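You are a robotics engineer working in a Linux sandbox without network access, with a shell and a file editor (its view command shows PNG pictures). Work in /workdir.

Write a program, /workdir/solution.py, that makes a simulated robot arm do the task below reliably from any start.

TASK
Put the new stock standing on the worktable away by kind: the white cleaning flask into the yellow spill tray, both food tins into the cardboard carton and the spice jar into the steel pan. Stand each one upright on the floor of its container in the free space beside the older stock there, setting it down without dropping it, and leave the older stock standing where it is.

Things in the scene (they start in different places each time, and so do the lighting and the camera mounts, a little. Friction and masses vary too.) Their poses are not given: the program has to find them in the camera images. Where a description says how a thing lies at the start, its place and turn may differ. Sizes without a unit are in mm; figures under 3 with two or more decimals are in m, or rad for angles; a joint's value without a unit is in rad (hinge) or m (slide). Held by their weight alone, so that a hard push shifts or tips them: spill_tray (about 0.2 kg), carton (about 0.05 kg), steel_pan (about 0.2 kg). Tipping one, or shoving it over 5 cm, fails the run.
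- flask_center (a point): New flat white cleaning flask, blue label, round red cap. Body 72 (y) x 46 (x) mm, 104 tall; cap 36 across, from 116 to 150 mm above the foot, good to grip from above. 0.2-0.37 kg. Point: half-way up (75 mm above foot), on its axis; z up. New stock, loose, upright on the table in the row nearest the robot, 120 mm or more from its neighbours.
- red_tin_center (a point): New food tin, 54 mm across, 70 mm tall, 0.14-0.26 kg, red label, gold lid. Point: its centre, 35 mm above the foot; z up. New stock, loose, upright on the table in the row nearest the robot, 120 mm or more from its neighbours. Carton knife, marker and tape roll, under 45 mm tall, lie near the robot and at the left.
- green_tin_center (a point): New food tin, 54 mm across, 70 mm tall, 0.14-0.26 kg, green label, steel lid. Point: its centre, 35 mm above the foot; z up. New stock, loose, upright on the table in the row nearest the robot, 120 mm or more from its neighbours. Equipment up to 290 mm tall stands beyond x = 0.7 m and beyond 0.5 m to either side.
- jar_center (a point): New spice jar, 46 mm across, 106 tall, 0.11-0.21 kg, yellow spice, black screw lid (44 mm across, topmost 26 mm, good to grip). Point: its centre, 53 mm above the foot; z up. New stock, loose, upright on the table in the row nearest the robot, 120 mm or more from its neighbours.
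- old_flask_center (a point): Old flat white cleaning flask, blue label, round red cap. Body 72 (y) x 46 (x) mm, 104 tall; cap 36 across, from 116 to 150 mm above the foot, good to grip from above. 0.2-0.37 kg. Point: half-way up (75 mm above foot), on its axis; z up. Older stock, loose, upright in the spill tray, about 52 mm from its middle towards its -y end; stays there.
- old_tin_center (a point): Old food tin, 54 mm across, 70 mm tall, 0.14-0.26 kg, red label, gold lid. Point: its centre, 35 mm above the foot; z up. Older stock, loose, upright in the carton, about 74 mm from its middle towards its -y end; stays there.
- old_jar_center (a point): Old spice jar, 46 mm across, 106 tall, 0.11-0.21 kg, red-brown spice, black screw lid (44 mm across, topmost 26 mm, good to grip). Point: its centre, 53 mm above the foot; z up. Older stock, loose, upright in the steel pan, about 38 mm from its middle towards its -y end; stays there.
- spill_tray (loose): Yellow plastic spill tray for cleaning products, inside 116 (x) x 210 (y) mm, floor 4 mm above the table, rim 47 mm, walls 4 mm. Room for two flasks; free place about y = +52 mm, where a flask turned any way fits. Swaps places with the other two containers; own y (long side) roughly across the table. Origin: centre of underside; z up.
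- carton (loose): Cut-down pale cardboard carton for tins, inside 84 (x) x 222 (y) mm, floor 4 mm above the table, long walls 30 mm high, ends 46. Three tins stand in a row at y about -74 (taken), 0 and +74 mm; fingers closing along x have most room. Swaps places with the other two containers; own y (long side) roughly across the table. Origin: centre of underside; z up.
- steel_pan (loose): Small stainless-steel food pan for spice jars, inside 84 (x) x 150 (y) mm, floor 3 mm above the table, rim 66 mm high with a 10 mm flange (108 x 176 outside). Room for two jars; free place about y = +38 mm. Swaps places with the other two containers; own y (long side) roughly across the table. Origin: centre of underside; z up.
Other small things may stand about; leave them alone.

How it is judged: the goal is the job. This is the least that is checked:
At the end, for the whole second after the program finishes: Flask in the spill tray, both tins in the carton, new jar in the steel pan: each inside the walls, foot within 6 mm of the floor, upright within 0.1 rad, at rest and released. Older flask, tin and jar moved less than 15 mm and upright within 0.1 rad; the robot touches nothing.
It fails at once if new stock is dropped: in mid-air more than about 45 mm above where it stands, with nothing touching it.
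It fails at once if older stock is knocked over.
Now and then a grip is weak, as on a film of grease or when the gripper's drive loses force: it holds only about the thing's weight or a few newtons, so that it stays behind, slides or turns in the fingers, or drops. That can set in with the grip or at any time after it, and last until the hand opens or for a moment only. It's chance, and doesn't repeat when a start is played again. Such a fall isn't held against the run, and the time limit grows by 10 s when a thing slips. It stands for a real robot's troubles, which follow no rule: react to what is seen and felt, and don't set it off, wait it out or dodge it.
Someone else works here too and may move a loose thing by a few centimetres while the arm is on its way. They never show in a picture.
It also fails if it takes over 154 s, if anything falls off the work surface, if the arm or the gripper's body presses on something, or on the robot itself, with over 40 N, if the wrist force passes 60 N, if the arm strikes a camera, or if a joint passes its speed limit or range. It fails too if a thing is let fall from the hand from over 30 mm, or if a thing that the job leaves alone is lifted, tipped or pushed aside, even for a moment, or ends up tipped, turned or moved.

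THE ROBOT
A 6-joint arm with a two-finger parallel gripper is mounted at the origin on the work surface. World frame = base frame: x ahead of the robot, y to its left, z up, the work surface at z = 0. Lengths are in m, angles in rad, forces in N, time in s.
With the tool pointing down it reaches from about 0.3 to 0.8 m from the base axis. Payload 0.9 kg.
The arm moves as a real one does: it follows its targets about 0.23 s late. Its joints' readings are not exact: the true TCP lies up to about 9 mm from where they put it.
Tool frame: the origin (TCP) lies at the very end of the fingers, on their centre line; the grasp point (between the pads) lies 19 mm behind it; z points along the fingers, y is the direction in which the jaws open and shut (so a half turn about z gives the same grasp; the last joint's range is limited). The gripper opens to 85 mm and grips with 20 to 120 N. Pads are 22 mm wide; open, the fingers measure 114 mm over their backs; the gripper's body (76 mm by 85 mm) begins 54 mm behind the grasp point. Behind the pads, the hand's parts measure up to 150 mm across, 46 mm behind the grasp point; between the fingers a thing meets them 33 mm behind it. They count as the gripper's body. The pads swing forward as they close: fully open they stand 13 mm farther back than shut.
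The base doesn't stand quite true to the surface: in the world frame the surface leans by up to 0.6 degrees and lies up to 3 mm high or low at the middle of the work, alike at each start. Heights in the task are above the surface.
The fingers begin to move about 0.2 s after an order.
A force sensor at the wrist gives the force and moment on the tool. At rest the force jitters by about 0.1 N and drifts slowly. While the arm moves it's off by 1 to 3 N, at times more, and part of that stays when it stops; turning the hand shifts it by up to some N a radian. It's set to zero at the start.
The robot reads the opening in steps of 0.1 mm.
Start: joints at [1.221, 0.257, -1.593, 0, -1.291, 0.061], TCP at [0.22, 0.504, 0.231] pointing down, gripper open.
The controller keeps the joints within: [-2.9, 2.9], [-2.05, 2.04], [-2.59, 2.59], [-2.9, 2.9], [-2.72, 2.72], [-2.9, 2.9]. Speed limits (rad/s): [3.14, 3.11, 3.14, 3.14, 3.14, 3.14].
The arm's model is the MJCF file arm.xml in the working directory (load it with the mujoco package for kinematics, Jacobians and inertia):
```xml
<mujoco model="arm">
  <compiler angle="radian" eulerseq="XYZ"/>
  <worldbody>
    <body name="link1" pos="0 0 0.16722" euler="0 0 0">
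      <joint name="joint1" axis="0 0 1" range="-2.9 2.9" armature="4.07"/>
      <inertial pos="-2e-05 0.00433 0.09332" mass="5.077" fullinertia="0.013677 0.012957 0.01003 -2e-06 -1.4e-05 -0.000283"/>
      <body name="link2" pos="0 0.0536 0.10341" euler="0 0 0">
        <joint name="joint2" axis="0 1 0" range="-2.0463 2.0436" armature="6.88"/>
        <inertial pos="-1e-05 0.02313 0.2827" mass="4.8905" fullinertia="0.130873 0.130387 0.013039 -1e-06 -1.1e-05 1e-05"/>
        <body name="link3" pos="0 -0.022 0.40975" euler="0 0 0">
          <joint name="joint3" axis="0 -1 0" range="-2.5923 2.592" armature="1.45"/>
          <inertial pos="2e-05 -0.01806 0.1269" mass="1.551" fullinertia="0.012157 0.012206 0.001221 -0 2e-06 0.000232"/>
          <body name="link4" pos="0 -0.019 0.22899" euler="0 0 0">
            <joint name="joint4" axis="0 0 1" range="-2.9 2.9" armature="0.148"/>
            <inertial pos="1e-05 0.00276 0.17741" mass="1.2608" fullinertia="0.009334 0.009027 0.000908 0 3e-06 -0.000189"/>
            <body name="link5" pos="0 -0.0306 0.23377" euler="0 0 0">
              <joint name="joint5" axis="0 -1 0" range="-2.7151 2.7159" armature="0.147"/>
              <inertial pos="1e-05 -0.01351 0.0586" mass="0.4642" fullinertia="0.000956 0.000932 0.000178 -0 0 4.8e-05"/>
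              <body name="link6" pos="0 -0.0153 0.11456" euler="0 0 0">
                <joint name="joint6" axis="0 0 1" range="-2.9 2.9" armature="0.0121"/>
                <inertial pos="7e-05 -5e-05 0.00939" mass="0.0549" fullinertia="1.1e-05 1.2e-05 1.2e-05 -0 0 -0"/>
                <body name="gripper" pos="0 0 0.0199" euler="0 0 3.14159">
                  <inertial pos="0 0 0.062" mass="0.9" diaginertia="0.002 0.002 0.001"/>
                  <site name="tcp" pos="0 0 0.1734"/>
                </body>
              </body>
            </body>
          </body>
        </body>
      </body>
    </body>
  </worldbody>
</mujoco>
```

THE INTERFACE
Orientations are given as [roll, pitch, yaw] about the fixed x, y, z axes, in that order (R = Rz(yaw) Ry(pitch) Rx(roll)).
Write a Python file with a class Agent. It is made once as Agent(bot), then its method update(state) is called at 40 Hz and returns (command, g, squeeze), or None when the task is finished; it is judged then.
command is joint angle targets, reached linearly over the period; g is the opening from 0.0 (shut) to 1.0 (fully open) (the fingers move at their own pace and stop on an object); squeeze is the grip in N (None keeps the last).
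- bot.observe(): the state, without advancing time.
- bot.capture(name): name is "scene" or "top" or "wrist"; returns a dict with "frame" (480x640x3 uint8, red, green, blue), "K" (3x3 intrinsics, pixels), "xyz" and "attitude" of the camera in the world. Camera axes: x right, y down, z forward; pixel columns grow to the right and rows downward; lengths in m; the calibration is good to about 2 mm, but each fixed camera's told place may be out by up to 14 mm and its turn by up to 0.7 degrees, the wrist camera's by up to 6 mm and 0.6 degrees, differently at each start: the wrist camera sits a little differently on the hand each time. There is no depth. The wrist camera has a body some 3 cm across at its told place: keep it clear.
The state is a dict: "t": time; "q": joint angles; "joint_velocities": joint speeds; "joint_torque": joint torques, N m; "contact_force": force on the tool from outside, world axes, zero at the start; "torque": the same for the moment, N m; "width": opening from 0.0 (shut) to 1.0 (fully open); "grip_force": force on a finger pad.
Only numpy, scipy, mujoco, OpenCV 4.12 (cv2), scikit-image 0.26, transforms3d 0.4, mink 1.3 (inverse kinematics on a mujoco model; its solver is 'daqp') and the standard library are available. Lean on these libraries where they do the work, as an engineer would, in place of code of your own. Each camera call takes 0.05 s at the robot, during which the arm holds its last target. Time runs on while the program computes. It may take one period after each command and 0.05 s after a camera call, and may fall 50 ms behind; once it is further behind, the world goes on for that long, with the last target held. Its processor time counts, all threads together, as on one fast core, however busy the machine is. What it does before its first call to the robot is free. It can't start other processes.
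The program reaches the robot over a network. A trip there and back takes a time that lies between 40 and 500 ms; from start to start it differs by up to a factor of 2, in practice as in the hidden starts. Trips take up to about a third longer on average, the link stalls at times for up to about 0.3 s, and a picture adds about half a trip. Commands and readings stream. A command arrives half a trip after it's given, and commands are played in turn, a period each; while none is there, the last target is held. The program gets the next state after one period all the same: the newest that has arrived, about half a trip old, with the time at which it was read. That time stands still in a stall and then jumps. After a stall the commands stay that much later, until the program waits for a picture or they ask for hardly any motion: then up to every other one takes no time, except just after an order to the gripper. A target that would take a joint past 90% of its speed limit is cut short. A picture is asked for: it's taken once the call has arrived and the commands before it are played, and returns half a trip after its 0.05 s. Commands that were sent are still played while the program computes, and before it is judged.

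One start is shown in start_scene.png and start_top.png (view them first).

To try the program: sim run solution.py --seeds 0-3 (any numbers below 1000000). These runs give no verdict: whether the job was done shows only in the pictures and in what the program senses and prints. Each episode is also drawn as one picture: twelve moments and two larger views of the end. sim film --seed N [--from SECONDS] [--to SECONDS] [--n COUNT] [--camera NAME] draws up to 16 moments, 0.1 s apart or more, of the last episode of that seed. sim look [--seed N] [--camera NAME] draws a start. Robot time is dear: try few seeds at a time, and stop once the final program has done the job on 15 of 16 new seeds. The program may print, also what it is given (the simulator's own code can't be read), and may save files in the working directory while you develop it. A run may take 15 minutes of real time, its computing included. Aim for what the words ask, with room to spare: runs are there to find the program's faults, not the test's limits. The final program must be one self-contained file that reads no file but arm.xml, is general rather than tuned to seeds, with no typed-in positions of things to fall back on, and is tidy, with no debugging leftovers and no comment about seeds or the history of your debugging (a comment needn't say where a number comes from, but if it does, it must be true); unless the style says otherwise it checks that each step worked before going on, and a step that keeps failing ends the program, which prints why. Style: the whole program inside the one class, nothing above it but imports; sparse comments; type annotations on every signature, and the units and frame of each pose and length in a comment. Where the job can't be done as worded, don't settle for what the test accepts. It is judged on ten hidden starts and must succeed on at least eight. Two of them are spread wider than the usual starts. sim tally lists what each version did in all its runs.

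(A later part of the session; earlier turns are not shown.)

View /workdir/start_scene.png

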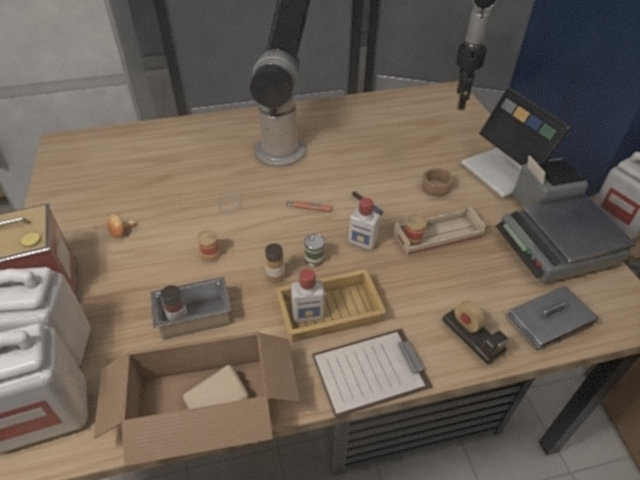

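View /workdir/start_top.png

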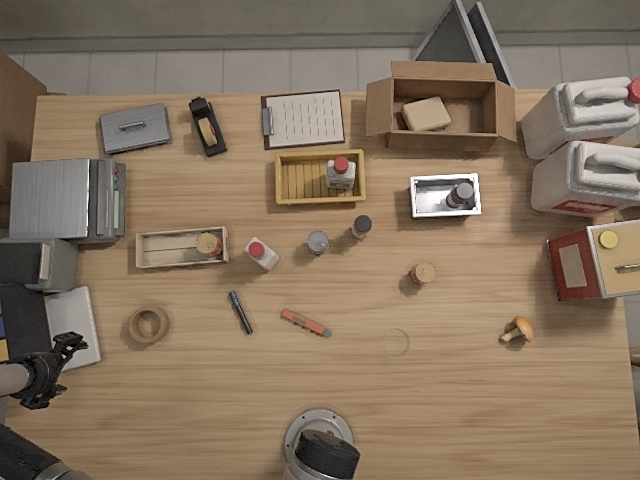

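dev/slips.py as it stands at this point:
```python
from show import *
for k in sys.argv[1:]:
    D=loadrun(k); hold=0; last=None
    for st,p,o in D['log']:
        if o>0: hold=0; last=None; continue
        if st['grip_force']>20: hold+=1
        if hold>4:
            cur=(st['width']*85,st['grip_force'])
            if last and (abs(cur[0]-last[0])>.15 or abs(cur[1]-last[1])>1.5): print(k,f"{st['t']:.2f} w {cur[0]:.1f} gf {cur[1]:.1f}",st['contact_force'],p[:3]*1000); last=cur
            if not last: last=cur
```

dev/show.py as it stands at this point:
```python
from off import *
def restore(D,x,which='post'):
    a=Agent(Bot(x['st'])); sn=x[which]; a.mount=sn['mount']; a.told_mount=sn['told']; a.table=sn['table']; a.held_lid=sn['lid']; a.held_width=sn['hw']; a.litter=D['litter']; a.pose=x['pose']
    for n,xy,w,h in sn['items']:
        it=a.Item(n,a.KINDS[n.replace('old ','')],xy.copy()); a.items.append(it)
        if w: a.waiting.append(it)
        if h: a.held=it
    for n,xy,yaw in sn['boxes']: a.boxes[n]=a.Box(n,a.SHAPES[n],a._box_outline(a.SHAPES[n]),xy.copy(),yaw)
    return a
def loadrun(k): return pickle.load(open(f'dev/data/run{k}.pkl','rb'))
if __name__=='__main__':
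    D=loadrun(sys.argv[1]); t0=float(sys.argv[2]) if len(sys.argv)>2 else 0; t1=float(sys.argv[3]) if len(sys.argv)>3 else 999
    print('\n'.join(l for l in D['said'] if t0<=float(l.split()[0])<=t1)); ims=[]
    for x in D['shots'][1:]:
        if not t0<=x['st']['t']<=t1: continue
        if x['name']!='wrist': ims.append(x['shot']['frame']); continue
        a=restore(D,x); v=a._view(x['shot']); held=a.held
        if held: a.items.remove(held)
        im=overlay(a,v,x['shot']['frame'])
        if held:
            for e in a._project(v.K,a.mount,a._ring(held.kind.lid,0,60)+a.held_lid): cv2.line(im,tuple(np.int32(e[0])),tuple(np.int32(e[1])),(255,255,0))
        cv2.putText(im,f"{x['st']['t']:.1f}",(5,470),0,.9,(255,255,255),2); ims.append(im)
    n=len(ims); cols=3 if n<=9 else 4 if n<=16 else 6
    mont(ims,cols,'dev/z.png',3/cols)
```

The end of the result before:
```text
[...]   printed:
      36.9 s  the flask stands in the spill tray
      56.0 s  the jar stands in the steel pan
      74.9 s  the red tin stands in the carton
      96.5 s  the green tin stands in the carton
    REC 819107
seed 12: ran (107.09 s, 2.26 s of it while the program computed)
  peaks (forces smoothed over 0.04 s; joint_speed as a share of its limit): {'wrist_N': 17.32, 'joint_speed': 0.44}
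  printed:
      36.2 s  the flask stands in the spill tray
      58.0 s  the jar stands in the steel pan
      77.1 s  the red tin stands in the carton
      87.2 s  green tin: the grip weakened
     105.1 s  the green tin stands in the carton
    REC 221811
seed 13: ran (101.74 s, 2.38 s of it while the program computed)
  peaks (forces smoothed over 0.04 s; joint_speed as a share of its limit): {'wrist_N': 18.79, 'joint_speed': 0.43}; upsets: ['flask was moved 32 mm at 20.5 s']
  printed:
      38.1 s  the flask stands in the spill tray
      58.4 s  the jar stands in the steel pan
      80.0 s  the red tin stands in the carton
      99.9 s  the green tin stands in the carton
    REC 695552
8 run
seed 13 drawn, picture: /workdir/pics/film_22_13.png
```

```bash
cd /workdir; python dev/slips.py 1 7 8 9 10 11 12 13; for k in 7 8 12; do python dev/show.py $k | grep -B4 -A3 weakened; done; ls pics; python - <<'E'
import cv2,numpy as np,glob
ims=[cv2.imread(glob.glob(f'pics/film_22_{k}.png')[0])[675:,600:] for k in (1,7,8,9,10,11,12,13)]
ims=[cv2.resize(i[60:330,80:520],None,fx=1.45,fy=1.45,interpolation=cv2.INTER_CUBIC) for i in ims]; ims.append(0*ims[0])
cv2.imwrite('dev/z.png',np.vstack([np.hstack(ims[i:i+3]) for i in (0,3,6)]))
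E
```

View /workdir/dev/z.png

```text
7 66.12 w 53.1 gf 30.3 [-0.7  0.4 -0.4] [465.5  57.5  33.1]
7 66.15 w 53.1 gf 27.6 [-0.8  0.5 -1.6] [465.5  57.5  36.8]
  37.1    track jar 1.0, green tin 2.3
  39.3    inhand [ -1.   1. -27.] 0.48 w 42.9 gf 36
  39.6    inhand [ -1.   1. -27.] 0.48 w 43.5 gf 12
  40.7    release dz -2.7 F [-1.1  0.5  3.8]
  41.1 jar: the grip weakened
  42.1    track jar 0.9, green tin 1.5
  44.2    inhand [ -1.   1. -27.] 0.47 w 42.9 gf 35
  45.7    inhand [ -2.   0. -26.] 0.45 w 42.9 gf 36
  75.5    track green tin 1.0
  78.0    inhand [  3.   0. -36.] 0.51 w 53.1 gf 36
  78.4    inhand [  2.   0. -35.] 0.52 w 53.5 gf 9
  80.0    release dz -6.0 F [ 1.5 -0.7  0.8]
  80.6 green tin: the grip weakened
  81.7    track green tin 3.2
  84.2    inhand [  3.  -1. -36.] 0.49 w 53.1 gf 36
  85.8    inhand [  2.   0. -34.] 0.49 w 53.0 gf 37
  81.9    track green tin 0.3
  84.5    inhand [ -0.  -1. -36.] 0.44 w 53.1 gf 37
  85.0    inhand [ -1.   0. -34.] 0.46 w 53.5 gf 7
  86.7    release dz -5.4 F [2.6 1.4 0.5]
  87.2 green tin: the grip weakened
  88.4    track green tin 1.2
  91.1    inhand [  2.   0. -36.] 0.45 w 53.1 gf 36
  92.8    inhand [  1.   1. -35.] 0.48 w 53.0 gf 37
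film_14_1.png
film_14_2.png
film_14_3.png
film_14_4.png
film_14_5.png
film_14_6.png
film_1_0.png
film_22_1.png
film_22_10.png
film_22_11.png
film_22_12.png
film_22_13.png
film_22_7.png
film_22_8.png
film_22_9.png
film_7_0.png
film_7_1.png
film_7_2.png
film_7_3.png
film_7_4.png
film_7_5.png
film_8_0.png
look_1.png
look_2.png
look_3.png
```

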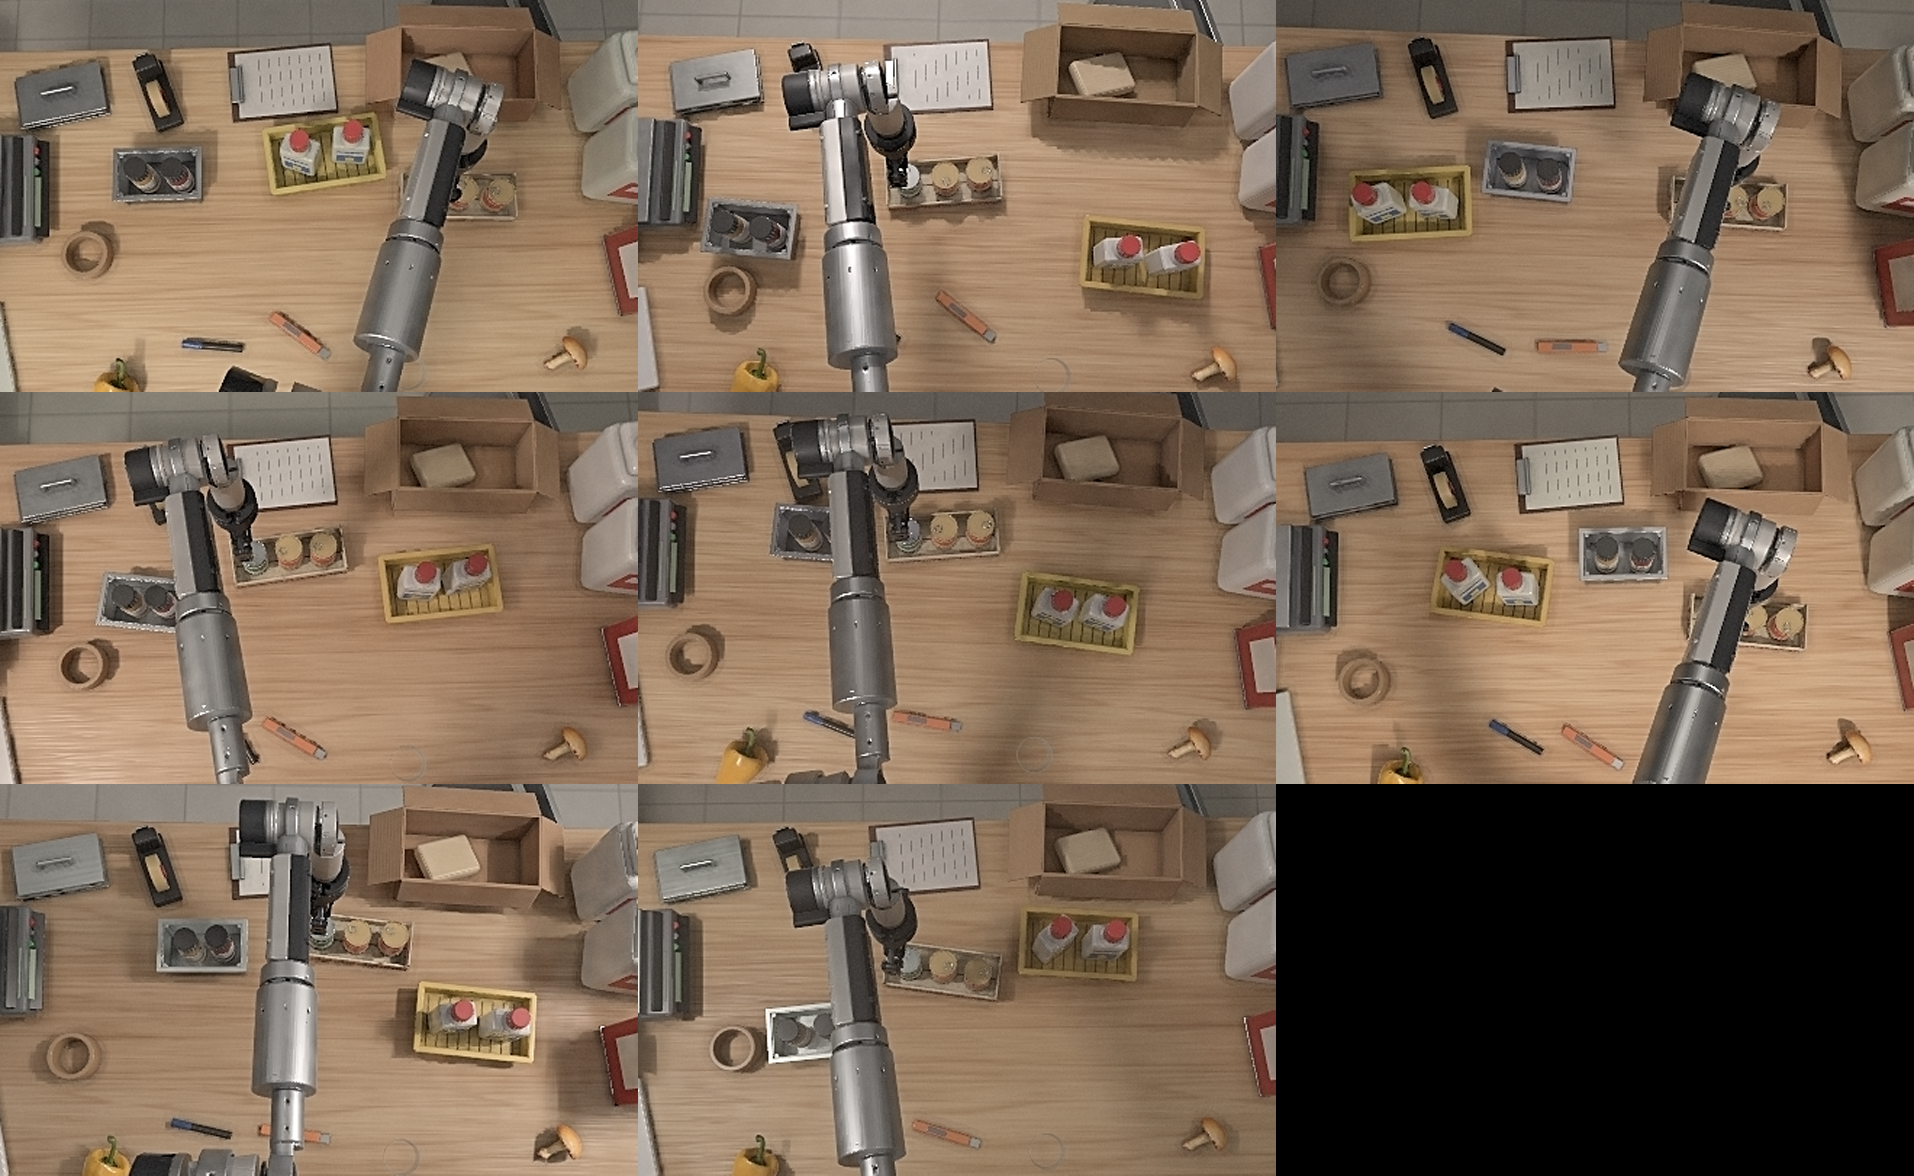

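```bash
cd /workdir; cat > dev/up.py <<'E'
from show import *
for k,t in [(2,39.4),(3,19.3),(8,19.8),(9,19.5),(13,20.5)]:
    D=loadrun(k); x=[x for x in D['shots'] if x['st']['t']<t][-1]; a=restore(D,x); f=[i for i in a.items if i.name=='flask'][0]
    for dt in (-.4,0):
        a.state=min((l[0] for l in D['log']),key=lambda s:abs(s['t']-t-dt)); p=a._tool()[:3,3]; print(k,dt,(p-[*f.xy,.075])*1000,round(np.linalg.norm(p-[*f.xy,.075])*1000),end='  ')
    print([round(x['st']['t'],1) for x in D['shots'] if t-1<x['st']['t']<t+5])
# tape
from scipy.optimize import minimize
for k in (7,8,9,10,11):
    D=loadrun(k); a=restore(D,D['shots'][7]); V=[a._view(x['shot']) for x in D['shots'][1:8]]
    g=a._grid((.3,.3),(.6,.5),.003).reshape(-1,2); P=np.c_[g,a._table_z(g),0*g[:,0]]
    o=lambda r,q,z:np.concatenate([a._ring(r,z,24),a._ring(q,z,24)])
    best=max(((a._support(V,o(r,r-.011,z),P,True)[0],r,z) for r in(.042,.046,.05) for z in (.03,.04)),key=lambda x:x[0].max())
    p=P[best[0].argmax()]
    R=minimize(lambda x:-a._support(V,o(*x[2:]/1000),p+[x[0]/1000,x[1]/1000,0,0])[0][0],[0,0,best[1]*1000,best[1]*1000-11,best[2]*1000],method='Nelder-Mead',options=dict(initial_simplex=np.array([0,0,best[1]*1000,best[1]*1000-11,best[2]*1000])+np.r_[np.zeros((1,5)),2*np.eye(5)]))
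    print(k,p*1000,R.x,-R.fun,best[0].max())
E
python dev/up.py
cat > dev/maps.py <<'E'
from show import *
ims=[]
for k in sys.argv[1:]:
    D=loadrun(k); a=restore(D,D['shots'][7]); V=[(a._view(x['shot']),x['shot']['frame']) for x in D['shots'][1:8]]
    g=a._grid((.2,-.55),(.78,.55),.0012); P=np.dstack([g,a._table_z(g)]); st=[]
    for v,f in V:
        uv=a._project(v.K,v.tool@a.mount,P); im=cv2.remap(f,uv,None,1).astype(float); im[cv2.remap(v.sharp,uv,None,0)[...,2]<.5]=np.nan; st.append(im)
    im=np.ascontiguousarray(np.nan_to_num(np.nanmean(st,0)).astype(np.uint8)); px=lambda xy:(int((xy[1]+.55)/.0012),int((xy[0]-.2)/.0012))
    for l in D['litter']: cv2.circle(im,px(l),1,(255,0,255),-1)
    for it in a.items: cv2.circle(im,px(it.xy),int(it.kind.girth/.0012),(0,255,0),1)
    for s,p,o in D['log']:
        if o==0: cv2.circle(im,px(p),1,(0,255,255),-1)
    ims.append(im[::-1,::-1])
mont(ims,2,'dev/z.png')
E
python dev/maps.py 1 7 8 9 10 11 12 13 2>/dev/null
```

View /workdir/dev/z.png

```text
2 -0.4 [  50.3 -156.   115.5] 201  2 0 [ 13.8 -37.4 115.2] 122  [39.8, 41.0, 42.1]
3 -0.4 [-45.9  91.3 284.4] 302  3 0 [-27.2  57.8 218.8] 228  [20.0, 21.3, 22.5]
8 -0.4 [ 44.9  -8.2 159.7] 166  8 0 [  3.9  -0.4 115.5] 116  [20.2, 22.5]
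9 -0.4 [-23.7  43.2 160. ] 167  9 0 [ -2.1   4.1 116.6] 117  [19.9, 22.2]
13 -0.4 [-12.9 251.9 214.6] 331  13 0 [ -4.4 123.2 165.7] 207  [21.8, 24.3]
7 [399.  438.   -4.3   0. ] [-1.2  1.8 46.  36.9 37.4] 0.5000050663948059 0.34408617
8 [414.  450.   -3.4   0. ] [-1.1  3.2 46.3 36.9 36.9] 0.4500444829463959 0.31091383
9 [456.  447.   -3.1   0. ] [ 0.7  0.6 44.8 37.1 36.4] 0.6038544178009033 0.38528565
10 [423.  492.   -3.2   0. ] [-0.8  2.4 46.1 36.9 35.4] 0.5102260708808899 0.3498116
11 [420.  456.   -2.8   0. ] [-2.4  0.9 45.4 36.7 36. ] 0.424562007188797 0.274166
```

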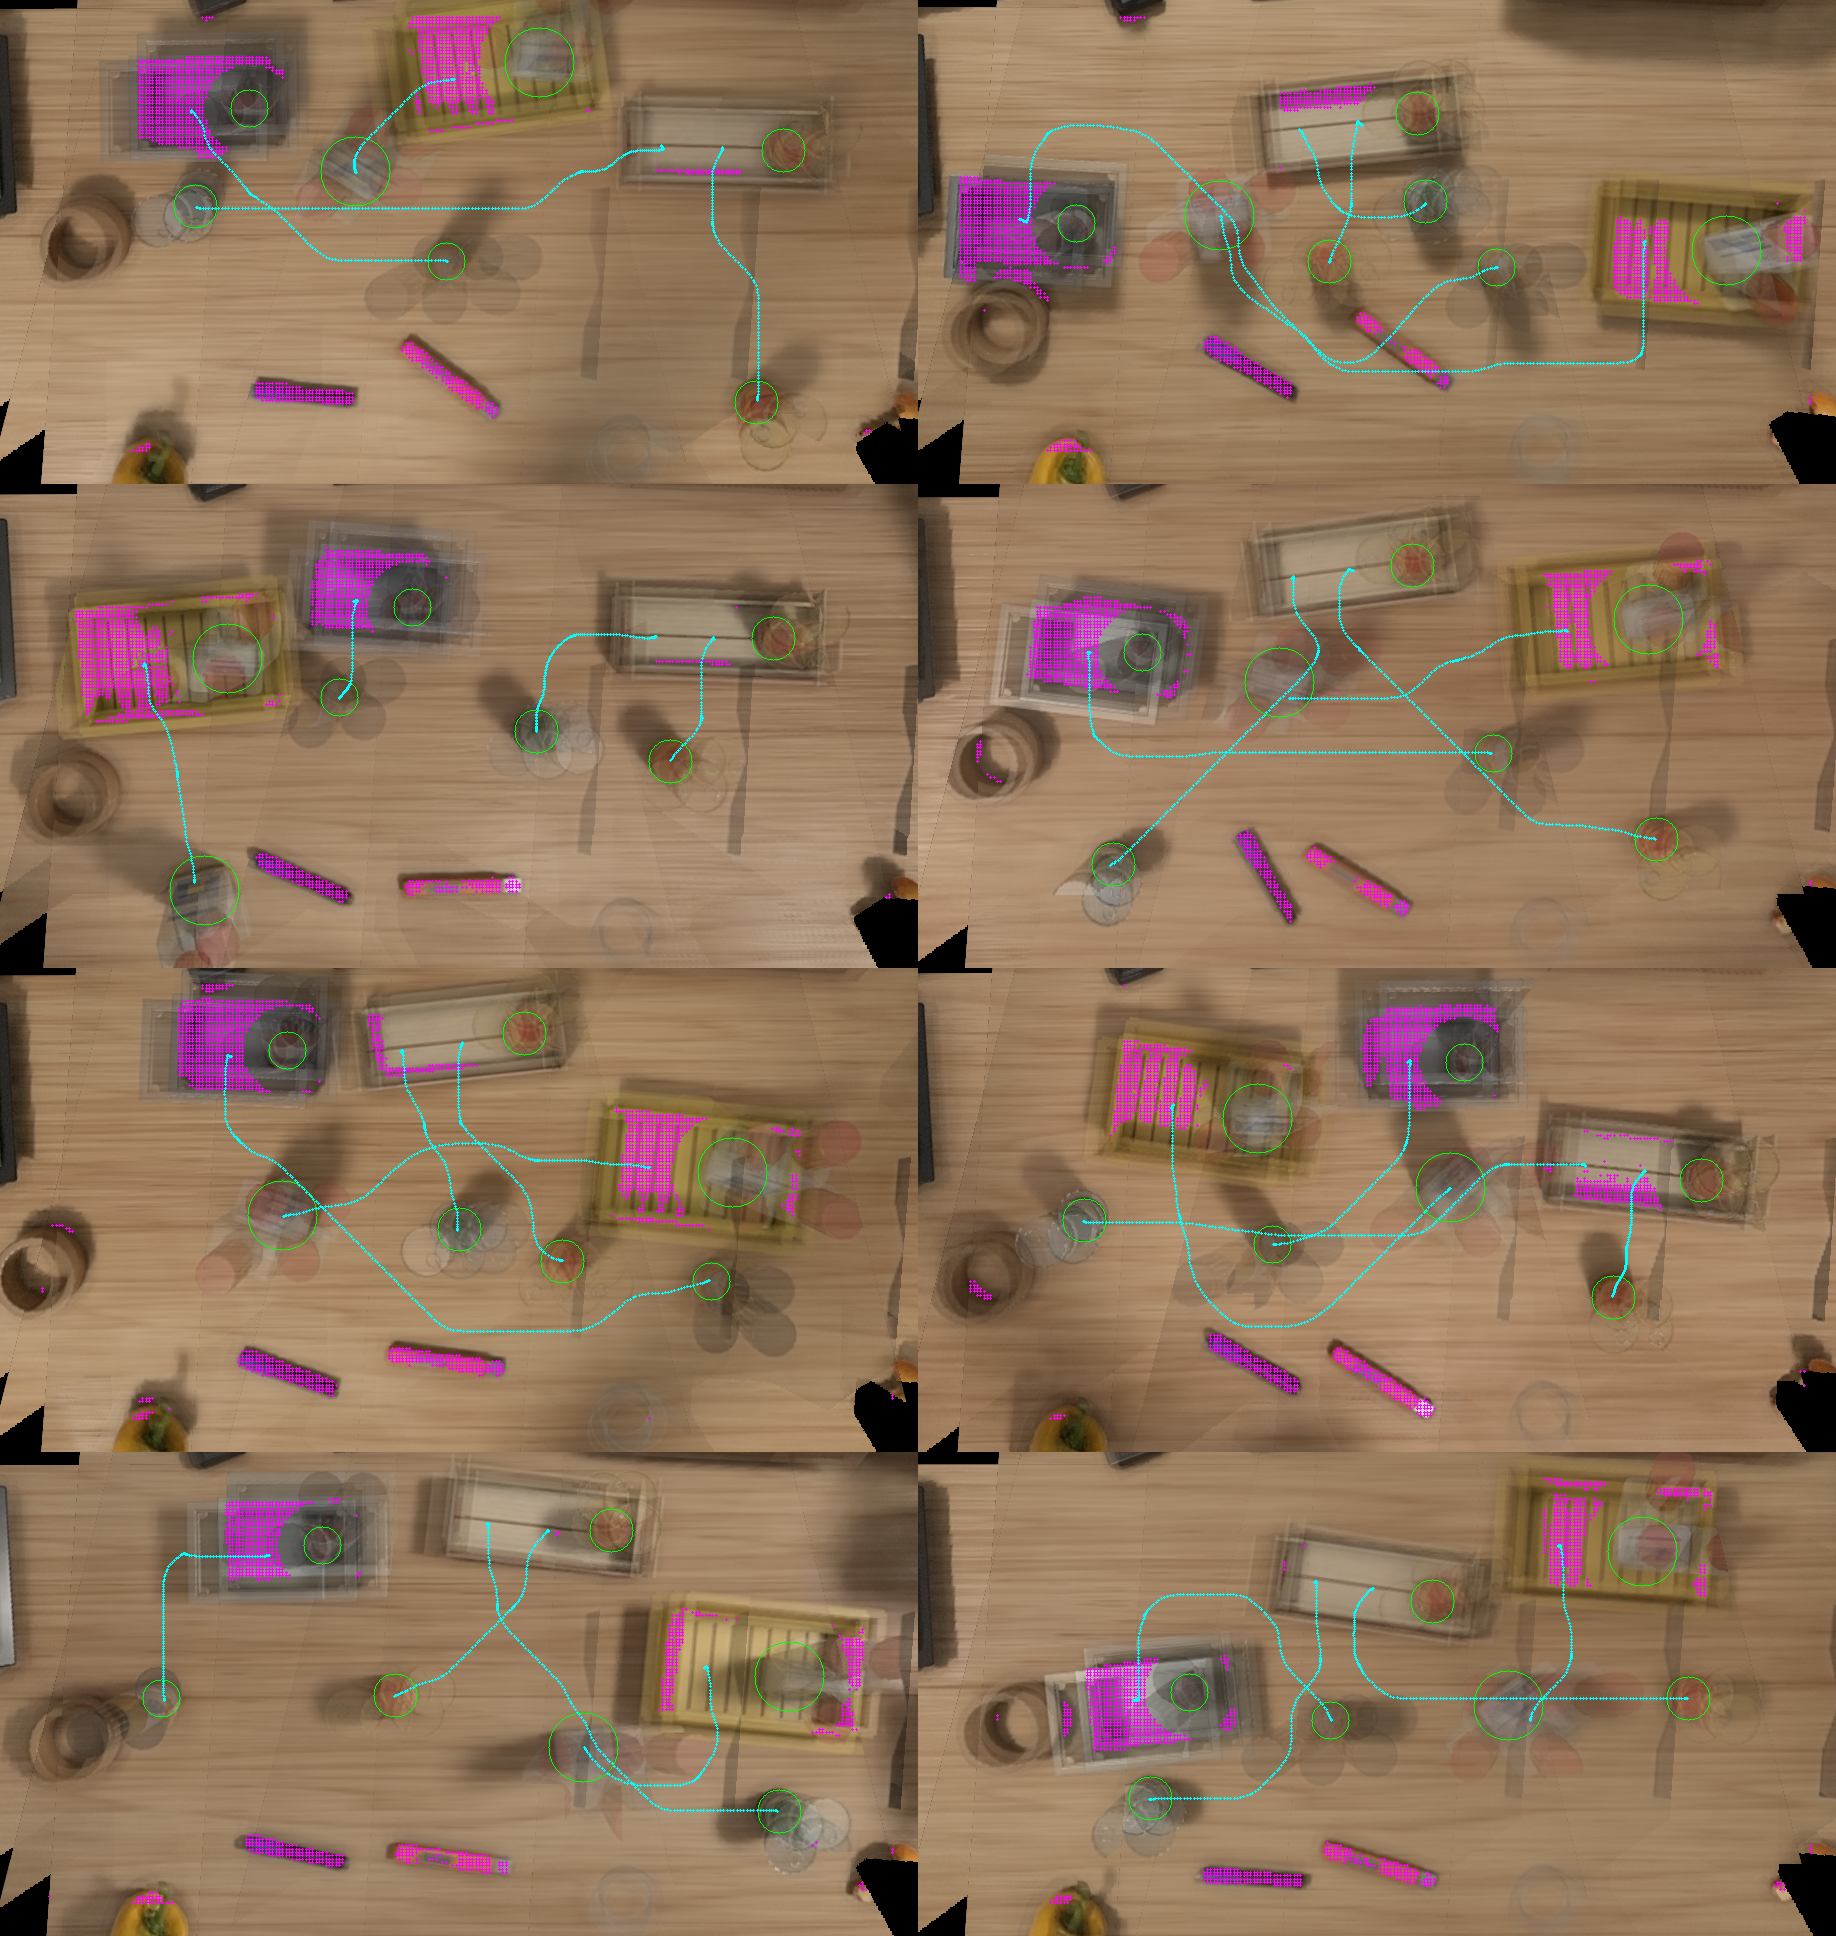

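```bash
cd /workdir; for s in $(seq 100 129); do sim look --seed $s --camera top >/dev/null; done; python - <<'E'
import cv2,numpy as np,os
ims=[cv2.imread(f'pics/look_{k}.png')[110:390,90:570] for k in range(100,130)]
for k,i in enumerate(ims): cv2.putText(i,str(100+k),(5,270),0,.7,(255,255,255),2)
ims+= [0*ims[0]]*2
cv2.imwrite('dev/z.png',np.vstack([np.hstack(ims[i:i+4]) for i in range(0,32,4)]))
for k in range(100,130): os.remove(f'pics/look_{k}.png')
E
```

View /workdir/dev/z.png

```text
[ WARN:0@0.007] global loadsave.cpp:275 findDecoder imread_('pics/look_100.png'): can't open/read file: check file path/integrity
Traceback (most recent call last):
  File "<stdin>", line 2, in <module>
TypeError: 'NoneType' object is not subscriptable
```

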